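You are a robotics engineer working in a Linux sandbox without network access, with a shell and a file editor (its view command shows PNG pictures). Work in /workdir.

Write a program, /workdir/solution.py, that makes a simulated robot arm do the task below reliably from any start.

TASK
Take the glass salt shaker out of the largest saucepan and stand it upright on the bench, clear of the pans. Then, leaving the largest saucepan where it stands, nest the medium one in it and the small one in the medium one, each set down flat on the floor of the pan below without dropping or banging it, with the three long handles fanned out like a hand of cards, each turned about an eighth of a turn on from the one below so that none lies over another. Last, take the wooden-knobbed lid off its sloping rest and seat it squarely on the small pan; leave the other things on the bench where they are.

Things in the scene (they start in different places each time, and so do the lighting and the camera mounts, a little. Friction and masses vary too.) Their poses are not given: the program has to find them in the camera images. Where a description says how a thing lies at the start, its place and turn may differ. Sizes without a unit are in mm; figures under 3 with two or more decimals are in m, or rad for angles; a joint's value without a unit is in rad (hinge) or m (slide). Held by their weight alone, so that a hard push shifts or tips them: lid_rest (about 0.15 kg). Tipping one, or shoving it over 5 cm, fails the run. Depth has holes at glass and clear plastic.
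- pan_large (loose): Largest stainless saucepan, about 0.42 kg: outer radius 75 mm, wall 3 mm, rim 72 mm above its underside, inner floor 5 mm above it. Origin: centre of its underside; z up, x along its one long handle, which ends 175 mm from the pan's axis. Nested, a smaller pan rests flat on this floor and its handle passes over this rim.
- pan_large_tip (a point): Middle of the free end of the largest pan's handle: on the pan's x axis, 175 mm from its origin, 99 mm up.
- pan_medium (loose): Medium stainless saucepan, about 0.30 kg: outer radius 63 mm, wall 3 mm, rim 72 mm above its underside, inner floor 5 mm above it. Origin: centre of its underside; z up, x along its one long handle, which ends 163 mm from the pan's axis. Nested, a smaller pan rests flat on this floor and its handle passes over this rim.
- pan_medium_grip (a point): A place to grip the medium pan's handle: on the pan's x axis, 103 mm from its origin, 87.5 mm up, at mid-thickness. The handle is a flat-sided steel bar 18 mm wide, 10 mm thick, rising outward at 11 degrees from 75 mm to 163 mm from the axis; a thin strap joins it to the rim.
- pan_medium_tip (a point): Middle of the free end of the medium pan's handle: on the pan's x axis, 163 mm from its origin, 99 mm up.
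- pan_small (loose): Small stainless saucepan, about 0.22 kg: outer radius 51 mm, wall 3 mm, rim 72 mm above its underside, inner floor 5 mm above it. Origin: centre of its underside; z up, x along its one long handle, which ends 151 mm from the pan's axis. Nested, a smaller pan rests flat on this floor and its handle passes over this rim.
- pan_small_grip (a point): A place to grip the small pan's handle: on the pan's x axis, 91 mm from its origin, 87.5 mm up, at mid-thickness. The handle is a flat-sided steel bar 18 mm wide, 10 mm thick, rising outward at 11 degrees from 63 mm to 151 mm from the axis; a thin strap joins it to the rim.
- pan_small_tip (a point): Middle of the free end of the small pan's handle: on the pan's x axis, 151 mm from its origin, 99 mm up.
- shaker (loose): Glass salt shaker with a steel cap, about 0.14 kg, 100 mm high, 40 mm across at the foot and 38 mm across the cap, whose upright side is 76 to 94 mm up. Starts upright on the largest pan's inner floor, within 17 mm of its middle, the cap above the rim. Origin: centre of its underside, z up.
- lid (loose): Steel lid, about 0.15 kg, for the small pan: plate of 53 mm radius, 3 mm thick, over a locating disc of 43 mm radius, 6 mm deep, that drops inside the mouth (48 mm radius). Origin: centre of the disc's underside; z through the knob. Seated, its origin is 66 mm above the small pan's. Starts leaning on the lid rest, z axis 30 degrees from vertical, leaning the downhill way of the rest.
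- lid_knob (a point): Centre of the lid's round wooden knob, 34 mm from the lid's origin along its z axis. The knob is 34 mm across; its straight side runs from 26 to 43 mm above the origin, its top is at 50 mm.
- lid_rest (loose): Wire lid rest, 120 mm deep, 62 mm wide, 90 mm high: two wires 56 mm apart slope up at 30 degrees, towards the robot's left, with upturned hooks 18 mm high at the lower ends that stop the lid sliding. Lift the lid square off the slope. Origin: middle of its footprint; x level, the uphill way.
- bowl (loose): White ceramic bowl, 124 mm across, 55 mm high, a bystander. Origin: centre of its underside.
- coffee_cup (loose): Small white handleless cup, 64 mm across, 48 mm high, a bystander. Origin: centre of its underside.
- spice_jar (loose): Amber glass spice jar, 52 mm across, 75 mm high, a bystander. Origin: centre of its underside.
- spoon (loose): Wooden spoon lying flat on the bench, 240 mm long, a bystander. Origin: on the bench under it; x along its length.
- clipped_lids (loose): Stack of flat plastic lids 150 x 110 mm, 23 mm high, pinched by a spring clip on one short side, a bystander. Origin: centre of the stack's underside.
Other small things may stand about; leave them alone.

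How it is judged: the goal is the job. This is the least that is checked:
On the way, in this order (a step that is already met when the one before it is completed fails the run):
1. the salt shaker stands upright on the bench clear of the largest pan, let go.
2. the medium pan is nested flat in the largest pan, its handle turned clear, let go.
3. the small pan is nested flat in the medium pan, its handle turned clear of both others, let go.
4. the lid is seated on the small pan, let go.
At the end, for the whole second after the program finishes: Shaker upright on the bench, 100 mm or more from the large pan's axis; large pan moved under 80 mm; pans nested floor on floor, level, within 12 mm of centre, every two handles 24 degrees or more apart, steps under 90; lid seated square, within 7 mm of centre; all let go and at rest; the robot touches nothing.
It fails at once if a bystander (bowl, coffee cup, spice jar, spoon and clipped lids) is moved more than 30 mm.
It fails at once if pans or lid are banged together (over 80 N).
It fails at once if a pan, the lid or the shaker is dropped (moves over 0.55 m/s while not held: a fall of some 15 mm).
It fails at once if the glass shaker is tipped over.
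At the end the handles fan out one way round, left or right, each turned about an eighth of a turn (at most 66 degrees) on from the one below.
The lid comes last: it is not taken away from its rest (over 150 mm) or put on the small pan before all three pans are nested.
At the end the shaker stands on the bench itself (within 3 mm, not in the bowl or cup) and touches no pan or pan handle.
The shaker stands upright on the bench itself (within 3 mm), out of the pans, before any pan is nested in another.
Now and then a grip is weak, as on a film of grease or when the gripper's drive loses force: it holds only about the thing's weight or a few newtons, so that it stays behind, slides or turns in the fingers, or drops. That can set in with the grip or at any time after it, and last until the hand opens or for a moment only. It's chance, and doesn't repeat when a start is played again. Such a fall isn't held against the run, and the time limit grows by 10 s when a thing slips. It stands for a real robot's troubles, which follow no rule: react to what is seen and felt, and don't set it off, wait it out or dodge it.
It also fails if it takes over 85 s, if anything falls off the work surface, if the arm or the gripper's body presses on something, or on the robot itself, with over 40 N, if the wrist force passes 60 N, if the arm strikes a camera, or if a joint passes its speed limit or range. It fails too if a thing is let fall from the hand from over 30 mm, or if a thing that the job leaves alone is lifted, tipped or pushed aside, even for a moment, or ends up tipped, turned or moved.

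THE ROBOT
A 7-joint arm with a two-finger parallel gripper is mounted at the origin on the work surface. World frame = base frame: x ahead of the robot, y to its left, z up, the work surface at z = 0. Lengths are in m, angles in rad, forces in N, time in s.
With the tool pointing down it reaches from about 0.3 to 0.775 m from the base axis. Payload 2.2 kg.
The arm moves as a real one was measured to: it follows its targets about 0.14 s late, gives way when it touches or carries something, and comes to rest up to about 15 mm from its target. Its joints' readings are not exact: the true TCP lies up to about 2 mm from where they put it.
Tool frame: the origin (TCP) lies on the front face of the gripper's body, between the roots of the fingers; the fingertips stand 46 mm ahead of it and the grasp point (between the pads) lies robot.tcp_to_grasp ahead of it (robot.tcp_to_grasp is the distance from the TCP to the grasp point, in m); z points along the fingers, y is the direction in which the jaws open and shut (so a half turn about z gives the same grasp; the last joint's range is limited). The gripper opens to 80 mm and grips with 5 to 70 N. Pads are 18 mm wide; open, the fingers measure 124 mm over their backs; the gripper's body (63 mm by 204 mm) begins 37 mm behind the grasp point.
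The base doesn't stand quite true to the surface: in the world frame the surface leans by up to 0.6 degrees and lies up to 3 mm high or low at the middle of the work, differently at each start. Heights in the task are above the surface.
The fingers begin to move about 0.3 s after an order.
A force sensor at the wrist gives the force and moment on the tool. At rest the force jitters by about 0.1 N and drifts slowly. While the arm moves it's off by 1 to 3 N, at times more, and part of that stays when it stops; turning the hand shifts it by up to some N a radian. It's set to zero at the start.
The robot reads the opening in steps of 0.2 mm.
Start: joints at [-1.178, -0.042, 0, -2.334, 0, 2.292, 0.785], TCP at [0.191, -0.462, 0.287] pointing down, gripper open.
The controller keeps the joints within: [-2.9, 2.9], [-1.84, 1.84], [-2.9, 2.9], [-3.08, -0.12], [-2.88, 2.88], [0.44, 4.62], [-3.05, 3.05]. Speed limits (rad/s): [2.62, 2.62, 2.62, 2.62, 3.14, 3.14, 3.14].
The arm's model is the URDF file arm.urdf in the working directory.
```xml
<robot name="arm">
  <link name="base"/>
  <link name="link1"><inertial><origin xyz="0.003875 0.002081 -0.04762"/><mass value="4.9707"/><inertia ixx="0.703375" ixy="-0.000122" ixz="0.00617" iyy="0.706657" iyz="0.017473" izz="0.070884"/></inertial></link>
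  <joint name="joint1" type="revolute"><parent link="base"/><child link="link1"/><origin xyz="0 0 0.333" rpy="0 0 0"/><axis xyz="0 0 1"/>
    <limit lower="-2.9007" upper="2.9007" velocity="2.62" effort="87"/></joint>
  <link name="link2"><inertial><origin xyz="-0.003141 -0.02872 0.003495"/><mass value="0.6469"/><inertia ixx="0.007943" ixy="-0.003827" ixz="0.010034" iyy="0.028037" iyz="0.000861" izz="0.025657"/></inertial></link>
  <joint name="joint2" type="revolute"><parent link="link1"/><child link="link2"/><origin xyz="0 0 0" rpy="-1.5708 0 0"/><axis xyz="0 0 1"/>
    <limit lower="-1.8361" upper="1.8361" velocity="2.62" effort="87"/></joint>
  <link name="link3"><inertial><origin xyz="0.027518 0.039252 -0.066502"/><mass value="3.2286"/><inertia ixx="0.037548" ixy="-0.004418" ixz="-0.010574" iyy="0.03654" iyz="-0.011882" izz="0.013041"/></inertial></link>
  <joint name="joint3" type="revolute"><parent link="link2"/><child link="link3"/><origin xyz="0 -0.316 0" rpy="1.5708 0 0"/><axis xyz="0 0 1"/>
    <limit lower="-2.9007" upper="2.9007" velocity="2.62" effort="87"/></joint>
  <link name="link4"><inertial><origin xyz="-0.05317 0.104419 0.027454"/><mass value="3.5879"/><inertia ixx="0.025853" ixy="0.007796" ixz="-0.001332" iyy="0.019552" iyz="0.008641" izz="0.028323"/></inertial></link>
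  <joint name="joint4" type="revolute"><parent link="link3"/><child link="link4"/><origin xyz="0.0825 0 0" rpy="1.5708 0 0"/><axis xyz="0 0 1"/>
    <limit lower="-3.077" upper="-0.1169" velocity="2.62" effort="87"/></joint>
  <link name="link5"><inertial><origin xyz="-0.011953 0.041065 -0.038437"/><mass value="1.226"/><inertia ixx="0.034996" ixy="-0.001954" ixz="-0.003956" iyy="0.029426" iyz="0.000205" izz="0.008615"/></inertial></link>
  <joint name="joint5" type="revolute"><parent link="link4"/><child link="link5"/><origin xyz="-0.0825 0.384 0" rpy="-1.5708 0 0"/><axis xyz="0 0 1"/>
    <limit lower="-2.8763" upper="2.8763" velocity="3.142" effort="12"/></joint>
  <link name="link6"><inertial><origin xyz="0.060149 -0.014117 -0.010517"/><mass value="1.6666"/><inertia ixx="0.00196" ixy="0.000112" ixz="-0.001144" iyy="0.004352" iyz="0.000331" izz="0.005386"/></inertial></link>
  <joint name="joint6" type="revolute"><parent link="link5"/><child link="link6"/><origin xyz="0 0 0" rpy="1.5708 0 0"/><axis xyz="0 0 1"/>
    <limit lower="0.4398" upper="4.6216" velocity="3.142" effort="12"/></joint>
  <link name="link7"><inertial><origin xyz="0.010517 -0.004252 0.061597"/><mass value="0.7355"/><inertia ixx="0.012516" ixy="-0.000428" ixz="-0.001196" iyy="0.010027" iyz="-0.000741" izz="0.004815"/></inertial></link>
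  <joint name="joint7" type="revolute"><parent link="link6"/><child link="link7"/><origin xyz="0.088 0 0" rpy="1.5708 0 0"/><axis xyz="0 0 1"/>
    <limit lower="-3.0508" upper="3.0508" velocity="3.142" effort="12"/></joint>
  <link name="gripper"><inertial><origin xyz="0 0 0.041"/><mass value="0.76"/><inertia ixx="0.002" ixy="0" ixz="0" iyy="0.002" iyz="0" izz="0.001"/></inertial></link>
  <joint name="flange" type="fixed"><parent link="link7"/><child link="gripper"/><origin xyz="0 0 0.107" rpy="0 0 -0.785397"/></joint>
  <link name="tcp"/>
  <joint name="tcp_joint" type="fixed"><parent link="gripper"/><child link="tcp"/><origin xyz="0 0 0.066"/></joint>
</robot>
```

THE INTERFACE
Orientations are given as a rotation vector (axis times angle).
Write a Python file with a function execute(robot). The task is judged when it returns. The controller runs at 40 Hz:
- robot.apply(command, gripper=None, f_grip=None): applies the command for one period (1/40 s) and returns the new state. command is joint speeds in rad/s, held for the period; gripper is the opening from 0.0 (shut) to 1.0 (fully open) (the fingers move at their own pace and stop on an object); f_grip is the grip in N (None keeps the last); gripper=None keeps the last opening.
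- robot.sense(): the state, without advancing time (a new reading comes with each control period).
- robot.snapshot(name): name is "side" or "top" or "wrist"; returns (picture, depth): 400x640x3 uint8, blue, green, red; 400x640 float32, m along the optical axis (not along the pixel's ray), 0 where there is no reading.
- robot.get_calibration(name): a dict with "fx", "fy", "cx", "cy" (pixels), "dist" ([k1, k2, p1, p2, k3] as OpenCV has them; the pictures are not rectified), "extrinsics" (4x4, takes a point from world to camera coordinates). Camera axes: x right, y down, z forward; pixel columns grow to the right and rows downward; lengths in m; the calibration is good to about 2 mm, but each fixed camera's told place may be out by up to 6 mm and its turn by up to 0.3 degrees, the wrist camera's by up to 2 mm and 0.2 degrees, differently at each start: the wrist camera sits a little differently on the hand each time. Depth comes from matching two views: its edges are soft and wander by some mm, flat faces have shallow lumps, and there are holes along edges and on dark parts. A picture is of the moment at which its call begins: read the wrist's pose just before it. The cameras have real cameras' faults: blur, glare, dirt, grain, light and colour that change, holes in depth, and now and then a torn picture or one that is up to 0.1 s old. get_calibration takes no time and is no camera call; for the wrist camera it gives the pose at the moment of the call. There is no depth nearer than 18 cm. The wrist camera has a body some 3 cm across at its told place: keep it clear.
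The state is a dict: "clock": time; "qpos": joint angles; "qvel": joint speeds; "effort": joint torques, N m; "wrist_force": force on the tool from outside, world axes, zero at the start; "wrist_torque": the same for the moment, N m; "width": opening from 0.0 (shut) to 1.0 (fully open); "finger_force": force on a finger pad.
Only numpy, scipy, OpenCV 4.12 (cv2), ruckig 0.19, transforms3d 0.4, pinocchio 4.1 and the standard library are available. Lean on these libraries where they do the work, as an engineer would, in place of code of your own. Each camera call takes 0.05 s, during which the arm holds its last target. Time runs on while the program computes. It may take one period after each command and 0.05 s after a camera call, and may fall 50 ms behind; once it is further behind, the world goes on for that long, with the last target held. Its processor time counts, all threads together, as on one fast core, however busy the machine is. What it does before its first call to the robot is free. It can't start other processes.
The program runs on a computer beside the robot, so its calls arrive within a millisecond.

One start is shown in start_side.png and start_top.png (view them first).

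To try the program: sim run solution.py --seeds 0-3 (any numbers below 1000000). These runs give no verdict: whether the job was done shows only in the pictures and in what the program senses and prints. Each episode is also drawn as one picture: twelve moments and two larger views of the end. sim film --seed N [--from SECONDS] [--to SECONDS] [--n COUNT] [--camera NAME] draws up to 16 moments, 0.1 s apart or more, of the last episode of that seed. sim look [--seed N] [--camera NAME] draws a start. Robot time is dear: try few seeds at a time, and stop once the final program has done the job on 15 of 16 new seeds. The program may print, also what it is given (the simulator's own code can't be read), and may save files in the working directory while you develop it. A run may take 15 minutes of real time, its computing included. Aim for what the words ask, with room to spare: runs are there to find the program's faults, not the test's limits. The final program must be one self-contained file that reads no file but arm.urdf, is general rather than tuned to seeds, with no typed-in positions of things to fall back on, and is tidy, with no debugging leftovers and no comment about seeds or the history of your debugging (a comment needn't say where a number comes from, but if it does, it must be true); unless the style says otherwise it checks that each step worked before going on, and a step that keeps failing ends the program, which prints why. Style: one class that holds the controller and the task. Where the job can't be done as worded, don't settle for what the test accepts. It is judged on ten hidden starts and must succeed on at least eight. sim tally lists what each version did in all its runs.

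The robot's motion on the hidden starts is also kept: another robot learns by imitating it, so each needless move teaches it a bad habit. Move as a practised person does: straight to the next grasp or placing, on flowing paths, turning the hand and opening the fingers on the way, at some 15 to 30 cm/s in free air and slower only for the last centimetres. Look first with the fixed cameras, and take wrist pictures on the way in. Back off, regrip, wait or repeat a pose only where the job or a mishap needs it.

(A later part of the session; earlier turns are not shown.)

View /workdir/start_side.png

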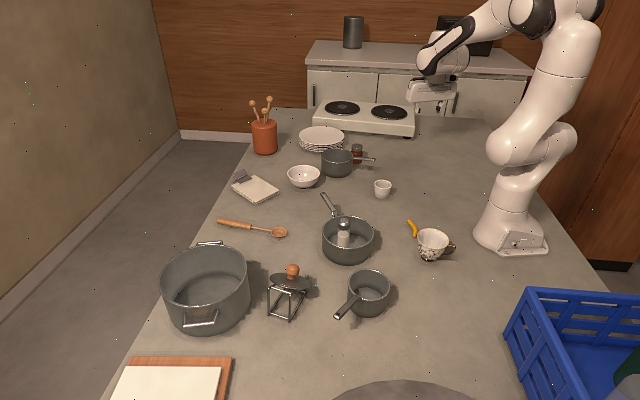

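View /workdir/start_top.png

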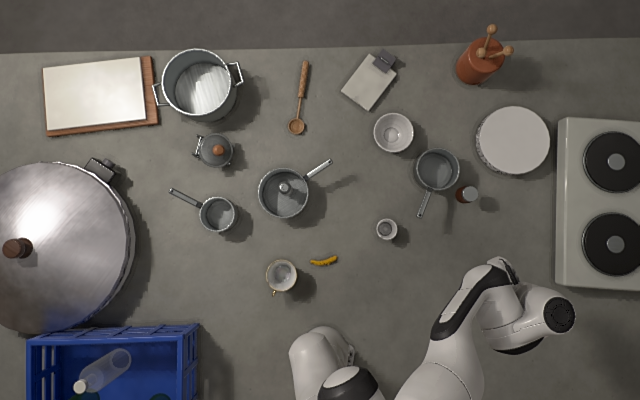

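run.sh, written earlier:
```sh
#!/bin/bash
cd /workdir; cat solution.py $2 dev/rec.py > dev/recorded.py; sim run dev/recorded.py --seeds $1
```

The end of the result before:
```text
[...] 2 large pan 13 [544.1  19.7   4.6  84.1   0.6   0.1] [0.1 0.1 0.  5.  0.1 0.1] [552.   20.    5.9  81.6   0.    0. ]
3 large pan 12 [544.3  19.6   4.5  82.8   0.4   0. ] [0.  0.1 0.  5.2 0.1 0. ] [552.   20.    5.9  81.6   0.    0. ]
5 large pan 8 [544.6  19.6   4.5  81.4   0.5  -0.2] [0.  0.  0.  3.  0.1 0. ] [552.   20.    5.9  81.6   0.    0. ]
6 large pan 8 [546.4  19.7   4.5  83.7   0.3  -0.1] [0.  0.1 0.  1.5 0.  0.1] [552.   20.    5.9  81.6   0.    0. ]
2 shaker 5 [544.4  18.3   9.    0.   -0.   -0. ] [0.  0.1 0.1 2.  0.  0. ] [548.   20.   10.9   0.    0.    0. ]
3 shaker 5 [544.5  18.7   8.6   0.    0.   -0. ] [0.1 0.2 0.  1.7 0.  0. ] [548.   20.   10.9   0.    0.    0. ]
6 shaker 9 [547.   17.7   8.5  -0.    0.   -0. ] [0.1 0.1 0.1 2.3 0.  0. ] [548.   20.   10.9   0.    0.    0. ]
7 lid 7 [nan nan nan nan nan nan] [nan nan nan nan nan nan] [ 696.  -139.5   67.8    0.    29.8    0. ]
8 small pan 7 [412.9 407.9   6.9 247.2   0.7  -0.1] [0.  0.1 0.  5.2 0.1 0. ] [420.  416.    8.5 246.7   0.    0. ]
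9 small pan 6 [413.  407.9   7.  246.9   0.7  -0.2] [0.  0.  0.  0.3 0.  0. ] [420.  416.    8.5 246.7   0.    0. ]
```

```bash
cd /workdir; python3 - <<'E'
s=open('solution.py').read()
a=s.index("        points = points[np.isfinite(gap)]"); b=s.index("        # The fit stands")
s=s[:a]+'''        points = points[np.isfinite(gap)]
        sample = points[::len(points) // 900 + 1]

        # The yaw, and the tilt of the shaker's cap, hardly show in the surface: hold them.
        steady = np.diag([0.01] * 3 + [1e3 if thing is self.shaker else 1e-3] * 2 + [1e3])
        position, rotation = pose[:3].copy(), self.rotation(pose)
        for gate in (0.025, 0.022, 0.019, 0.016, 0.013, 0.010, 0.007, 0.005, 0.004, 0.004):
            local = (sample - position) @ rotation
            gap, nearest = tree.query(local, distance_upper_bound=gate)
            local, nearest, gap = local[gap < gate], nearest[gap < gate], gap[gap < gate, None]
            if len(local) < 60:
                return None
            apart = local - surface[nearest]
            normal = np.where(gap > 0.004, apart / (gap + 1e-9), normals[nearest])
            miss = np.sum(apart * normal, axis=1)
            J = np.c_[normal, np.cross(local, normal)]
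            weighted = J.T / (1 + (3 * miss / gate) ** 2)
            step = np.linalg.solve(weighted @ J + steady, weighted @ miss)
            position, rotation = position + rotation @ step[:3], rotation @ pin.exp3(step[3:])
        pose = self.pose_from(position, rotation, pose[3])
        if thing.has_handle:
            pose[3] += self.handle_turn(thing, self.to_local(pose, points))

'''+s[b:]
s=s.replace('''    def in_view(self, thing):''','''    def handle_turn(self, pan, points):
        """How far the handle seen in `points` (in the pan's frame) is turned from the x axis."""
        out = np.hypot(points[:, 0], points[:, 1]) - pan.radius
        top = self.handle_point(pan.radius, 0)[2] + out * HANDLE_SLOPE + 0.005
        bar = points[(out > 0.016) & (out < 0.095) & (np.abs(points[:, 2] - top) < 0.004)]
        return np.median(np.arctan2(bar[:, 1], bar[:, 0])) if len(bar) > 25 else 0.0

    def in_view(self, thing):''')
open('solution.py','w').write(s)
E
sed -i 's/^for k in range(10):/for k in range(int(sys.argv[1])):/' dev/t2.py;  OMP_NUM_THREADS=1 python3 dev/t2.py 0
```

```text
0 medium pan 10 [ 519.7 -289.7    2.6  103.2    0.3   -0.1] [0.  0.  0.  0.1 0.  0.1] [ 524.  -288.     3.8  103.5    0.     0. ]
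1 medium pan 10 [ 519.5 -289.4    2.3  102.6    0.3   -0. ] [0.  0.1 0.  0.1 0.1 0.1] [ 524.  -288.     3.8  103.5    0.     0. ]
2 large pan 10 [544.2  19.6   4.6  81.6   0.5   0.1] [0.1 0.1 0.1 1.7 0.1 0.1] [552.   20.    5.9  81.6   0.    0. ]
3 large pan 9 [544.3  19.6   4.5  81.    0.3  -0. ] [0.  0.1 0.  0.1 0.  0.1] [552.   20.    5.9  81.6   0.    0. ]
5 large pan 9 [544.6  19.6   4.5  81.6   0.5  -0.2] [0.1 0.  0.  2.  0.  0.1] [552.   20.    5.9  81.6   0.    0. ]
6 large pan 15 [546.4  19.6   4.5  81.6   0.3  -0. ] [0.  0.  0.  2.4 0.  0. ] [552.   20.    5.9  81.6   0.    0. ]
2 shaker 6 [544.4  18.3   9.   -0.   -0.   -0. ] [0.  0.1 0.1 0.7 0.  0. ] [548.   20.   10.9   0.    0.    0. ]
3 shaker 5 [544.5  18.7   8.6   0.    0.   -0. ] [0.1 0.2 0.  1.4 0.  0. ] [548.   20.   10.9   0.    0.    0. ]
6 shaker 6 [547.   17.7   8.5  -0.    0.   -0. ] [0.1 0.1 0.  3.3 0.  0. ] [548.   20.   10.9   0.    0.    0. ]
7 lid 9 [ 693.9 -150.1   59.8   -0.1   30.6   -0.7] [1.6 1.5 0.8 1.3 0.4 0.4] [ 696.  -139.5   67.8    0.    29.8    0. ]
8 small pan 8 [412.9 407.9   6.9 248.7   0.7  -0. ] [0.1 0.  0.  0.1 0.1 0.1] [420.  416.    8.5 246.7   0.    0. ]
9 small pan 9 [412.9 407.9   7.  249.5   0.7  -0.1] [0.1 0.  0.  0.2 0.1 0.2] [420.  416.    8.5 246.7   0.    0. ]
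```

```bash
cd /workdir; python3 - <<'E'
s=open('solution.py').read()
s=s.replace("for gate in (0.025, 0.022, 0.019, 0.016, 0.013, 0.010, 0.007, 0.005, 0.004, 0.004):","for gate in np.repeat([0.025, 0.015, 0.009, 0.005], 4):")
open('solution.py','w').write(s)
E
OMP_NUM_THREADS=1 python3 dev/t2.py 0; cat >> dev/t2.py <<'E'
s,cal,im,D=pics[7]; r.D['wrist']=(cal,im,D); v=c.wrist_view(); p=c.lid.pose
for i in range(4): p=c.fit(c.lid,p,v); print(p*[1e3,1e3,1e3,57,57,57])
import cv2
L=c.to_local(p,v[2]); im=np.zeros((600,1200,3),'u1')
def pl(a,b,col):
    i=(500-b*8000).astype(int); j=(600+a*8000).astype(int); m=(i>=0)&(i<600)&(j>=0)&(j<1200); im[i[m],j[m]]=col
m=abs(L[:,0])<.006; pl(L[m,1],L[m,2],(0,255,0)); m=abs(L[:,1])<.006; pl(L[m,0],L[m,2],(255,255,255)); M=c.lid.points; R=np.hypot(M[:,0],M[:,1]); pl(R,M[:,2],(0,0,255));pl(-R,M[:,2],(0,0,255))
cv2.imwrite('dev/a.png',cv2.dilate(im,np.ones((3,3))))
E
OMP_NUM_THREADS=1 python3 dev/t2.py 0 | tail -4
```

View /workdir/dev/a.png

```text
0 medium pan 14 [ 519.7 -289.7    2.6  103.1    0.3   -0.1] [0. 0. 0. 0. 0. 0.] [ 524.  -288.     3.8  103.5    0.     0. ]
1 medium pan 20 [ 519.5 -289.4    2.3  102.6    0.3   -0.1] [0.  0.  0.  0.  0.1 0. ] [ 524.  -288.     3.8  103.5    0.     0. ]
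2 large pan 18 [544.2  19.6   4.6  81.6   0.5   0.1] [0.1 0.1 0.  1.6 0.1 0.1] [552.   20.    5.9  81.6   0.    0. ]
3 large pan 23 [544.3  19.6   4.5  81.    0.3  -0. ] [0.  0.1 0.  0.1 0.1 0.1] [552.   20.    5.9  81.6   0.    0. ]
5 large pan 23 [544.6  19.6   4.5  81.6   0.5  -0.2] [0.1 0.  0.  2.5 0.  0. ] [552.   20.    5.9  81.6   0.    0. ]
6 large pan 19 [546.4  19.6   4.5  81.6   0.3  -0. ] [0.  0.  0.  3.4 0.  0. ] [552.   20.    5.9  81.6   0.    0. ]
2 shaker 12 [544.5  18.3   9.    0.   -0.   -0. ] [0.  0.2 0.1 3.5 0.  0. ] [548.   20.   10.9   0.    0.    0. ]
3 shaker 11 [544.5  18.7   8.6   0.    0.   -0. ] [0.1 0.1 0.  2.6 0.  0. ] [548.   20.   10.9   0.    0.    0. ]
6 shaker 12 [547.   17.8   8.5  -0.    0.   -0. ] [0.2 0.1 0.  1.6 0.  0. ] [548.   20.   10.9   0.    0.    0. ]
7 lid 18 [ 693.9 -150.1   59.7   -0.1   30.6   -0.7] [0.1 0.  0.  0.8 0.  0. ] [ 696.  -139.5   67.8    0.    29.8    0. ]
8 small pan 17 [412.9 407.9   6.9 248.7   0.7  -0. ] [0.1 0.  0.  0.1 0.  0.1] [420.  416.    8.5 246.7   0.    0. ]
9 small pan 18 [413.  407.9   7.  249.5   0.7  -0.2] [0.1 0.  0.  0.1 0.1 0.2] [420.  416.    8.5 246.7   0.    0. ]
[ 693.9 -150.1   59.7   -0.1   30.6   -0.7]
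[ 694.  -150.1   59.7   -0.1   30.6   -0.6]
[ 694.  -150.1   59.7   -0.1   30.6   -0.6]
[ 694.  -150.1   59.7   -0.1   30.6   -0.6]
```

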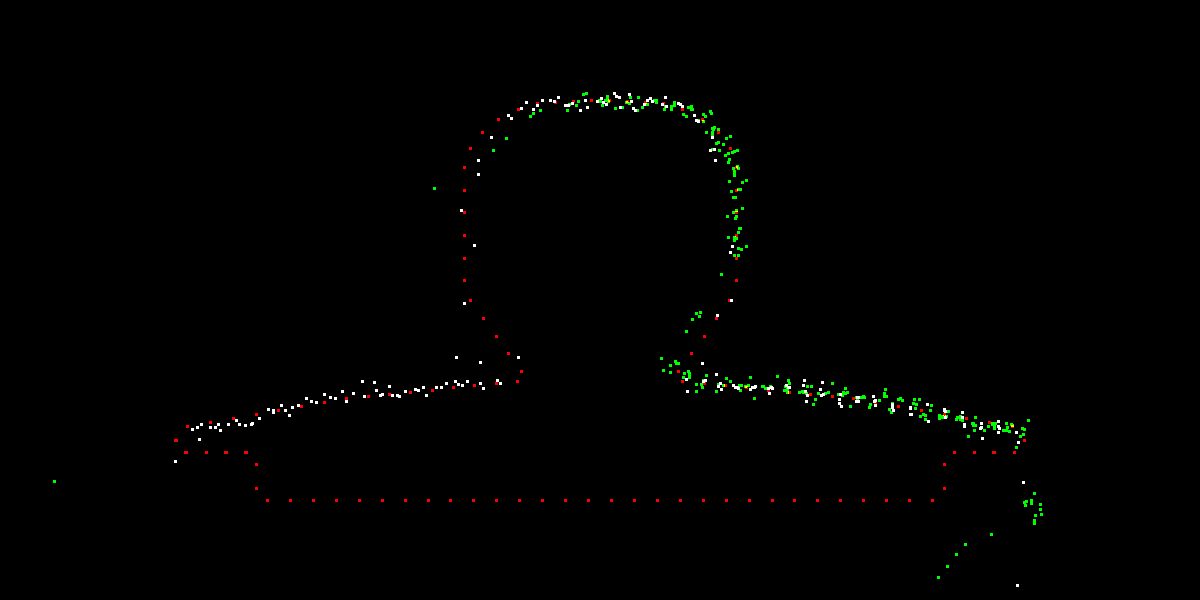

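```bash
cd /workdir; sed -i 's/0\.063, 0, tilt/0.057, 0, tilt/' solution.py; time dev/run.sh 0-0; cat ev/r0.txt
```

```text
seed 0: ran (30.9 s, 0.8 s of it while the program computed)
  peaks (forces smoothed over 0.04 s; joint_speed as a share of its limit): {'wrist_N': 6.07, 'joint_speed': 0.53}
  printed:
    record 0 pics 20 final (from large): [ 0.3  0.5  4.2 45.9] [ 1.9 -1.6  9.2 90.5] [-119.8 -106.5   -2.   -82. ] [  2.5  -2.6  75.  -82.1]
seed 0 drawn, picture: /workdir/pics/film_12_0.png
1 run
  0.28-  0.69 survey [] 952ms [([552. ,  24. ,   5.8,  82. ,   0. ,   0. ]), ([ 524. , -292. ,    3.4,  102. ,    0. ,    0. ]), ([416. , 416. ,   8.6, 250. ,   0. ,   0. ]), ([548. ,  20. ,  10.8,   0. ,   0. ,   0. ]), ([ 696. , -147.5,   61.6,    0. ,   30. ,    0. ])]
  0.69-  0.82 plan [] 229ms (np.float64(45.0), [([-67.5, -67.5]), ([-78., -53.]), ([70., -8.]), ([0., 0.])])
  2.65-  2.65 fit ['large pan'] 17ms [543.5  21.9   4.6  82.    0.9  -0.1]
  2.67-  2.67 fit ['shaker'] 8ms [544.6  19.8   8.7   0.   -0.   -0. ]
  2.77-  2.77 fit ['large pan'] 11ms [543.8  21.6   4.6  82.    0.7  -0.2]
  2.80-  2.80 fit ['shaker'] 10ms [544.6  20.6   8.9   0.   -0.   -0. ]
  0.82-  4.15 pick ['shaker'] 360ms 
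  4.15-  4.15 choose_shaker_spot [] 24ms 
  4.15-  4.22 carry_path ['shaker'] 83ms [(([544.6,  20.2, 185.8]), 60), (([424. , -84. , 185.8]), 68)]
  4.15-  5.52 carry ['shaker'] 208ms 
  5.52-  6.94 set_down ['shaker'] 100ms (([423.8, -84.4,   2.5]), ([-0.4, -0.4, -1.2]))
  6.94-  6.94 plan [] 46ms (np.float64(45.0), [([-78., -53.]), ([70., -8.]), ([0., 0.])])
  6.94-  8.04 withdraw ['shaker'] 127ms 
  8.09-  8.09 fit ['shaker'] 12ms [423.8 -84.7   2.6   0.    0.   -0. ]
  8.19-  8.19 fit ['shaker'] 10ms [423.8 -84.7   2.6   0.   -0.    0. ]
  8.82-  8.82 fit ['medium pan'] 17ms [ 519.1 -288.3    2.2  104.2    0.3   -0.4]
  8.92-  8.92 fit ['medium pan'] 15ms [ 519.4 -288.2    2.3  104.5    0.3   -0.3]
  8.22- 10.12 pick ['medium pan'] 230ms 
 10.12- 10.12 carry_path ['medium pan'] 31ms [(([ 495.2, -194.3,  187.9]), 70), (([485.3,  99.2, 187.9]), 14)]
 10.12- 12.17 carry ['medium pan'] 191ms 
 12.17- 13.57 set_down ['medium pan'] 101ms (([543.6,  22.4,   8.5]), ([-0.3,  0.6, -1.1]))
 13.57- 13.57 plan [] 57ms (np.float64(45.0), [([70. , -7.9]), ([0., 0.])])
 13.57- 14.67 withdraw ['medium pan'] 129ms 
 14.72- 14.72 fit ['medium pan'] 12ms [544.   22.2   8.8 127.8   0.3  -0.1]
 14.82- 14.82 fit ['medium pan'] 19ms [543.9  22.3   8.8 127.9   0.3  -0.1]
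 15.89- 15.89 fit ['small pan'] 20ms [411.6 407.9   6.7 251.3   0.6  -0.2]
 15.99- 15.99 fit ['small pan'] 14ms [388.7 416.9   6.3 255.8   0.9   1. ]
 16.09- 16.09 fit ['small pan'] 16ms [412.  407.6   6.4 250.8   0.6  -0.2]
 14.84- 17.37 pick ['small pan'] 289ms 
 17.37- 17.37 carry_path ['small pan'] 71ms [(([379.7, 314.1, 218.8]), 86), (([445.7,  34.5, 218.8]), 35)]
 17.37- 19.32 carry ['small pan'] 212ms 
 19.32- 20.79 set_down ['small pan'] 117ms (([544.3,  21.7,  14.4]), ([ 0.2, -0.5,  0.5]))
 20.79- 20.79 plan [] 34ms (np.float64(45.0), [([0., 0.])])
 20.79- 21.89 withdraw ['small pan'] 118ms 
 21.94- 21.94 fit ['small pan'] 19ms [545.6  20.1  13.8 172.8   0.3  -0.3]
 22.04- 22.04 fit ['small pan'] 21ms [545.5  20.2  13.8 172.2   0.3  -0.2]
 22.94- 22.94 fit ['lid'] 14ms [ 692.4 -149.5   59.5   -0.2   30.4   -1. ]
 23.04- 23.04 fit ['lid'] 17ms [ 691.6 -149.6   59.2   -0.2   30.7   -0.7]
 22.07- 24.64 pick ['lid'] 246ms 
 24.64- 24.64 carry_path ['lid'] 25ms [(([ 691.2, -179.5,  110.2]), 7), (([ 691.2, -179.5,  149.8]), 28), (([545.5,  20.1, 149.8]), 14)]
 24.64- 27.09 carry ['lid'] 206ms 
 27.09- 28.07 set_down ['lid'] 64ms (([545.1,  19.9,  81. ]), ([-0.5, -0.3,  1.2]))
 28.07- 29.17 withdraw ['lid'] 116ms 
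 29.22- 29.22 fit ['lid'] 16ms [546.   19.   79.6  -0.1   0.4  -0.1]
 29.32- 29.32 fit ['lid'] 22ms [546.3  19.2  79.7  -0.1   0.4  -0.1]

real	1m31.165s
user	0m0.055s
sys	0m0.021s
```

View /workdir/pics/film_12_0.png

```bash
cd /workdir; cat > dev/plot.py <<'E'
import sys; sys.path.insert(0,'.')
from solution import *
from armsim import Fake
import pickle
k=int(sys.argv[1]); L=pickle.load(open(f'runs/r{k}.pkl','rb')); log=L['log']
t0,t1=(float(sys.argv[2]),float(sys.argv[3])) if len(sys.argv)>2 else (0,99)
log=[s for s in log if t0<=s['clock']<=t1]
c=PanNester(Fake()); t=np.array([s['clock'] for s in log])
H=np.array([c.pose_from(*c.kinematics(s['qpos']),s['plan'][3]) for s in log]); P=np.array([s['plan'] for s in log])
tq=np.array([s['wrist_torque']@c.rotation(h) for s,h in zip(log,H)])
rows=[('err mm',(H-P)[:,:3]*1e3,8),('speed cm/s, z cm',np.c_[np.linalg.norm(np.gradient(H[:,:3],t,axis=0),axis=1),H[:,2]]*100,40),('force',np.array([s['wrist_force'] for s in log]),12),('torque hand',tq,.6),('finger N, width mm',np.array([[s['finger_force'],s['width']*80,5*bool(s['held'])] for s in log]),80),('cmd',np.array([s['cmd'][[0,1,3]] for s in log]),2)]
W=1800; ims=[]
for n,y,r in rows:
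    im=np.full((200,W,3),255,'u1'); x=((t-t[0])/(t[-1]-t[0])*(W-1)); z0=195 if n[:2] in('sp','fi') else 100; sc=z0/r
    for s in range(int(t[0])+1,int(t[-1])+1):
        X=int((s-t[0])/(t[-1]-t[0])*W); im[:,X]=220; cv2.putText(im,str(s),(X,198),0,.35,(0,0,0))
    for f in (-.5,0,.5): im[min(199,int(z0-f*r*sc))]=200
    for j in range(y.shape[1]): cv2.polylines(im,[np.int32(np.c_[x,z0-y[:,j]*sc])],False,[(0,0,255),(0,160,0),(255,0,0)][j])
    cv2.putText(im,f'{n} range {r}',(5,15),0,.5,(0,0,0)); im[0]=0; ims.append(im)
cv2.imwrite('dev/a.png',np.vstack(ims))
E
python3 dev/plot.py 0
```

View /workdir/dev/a.png

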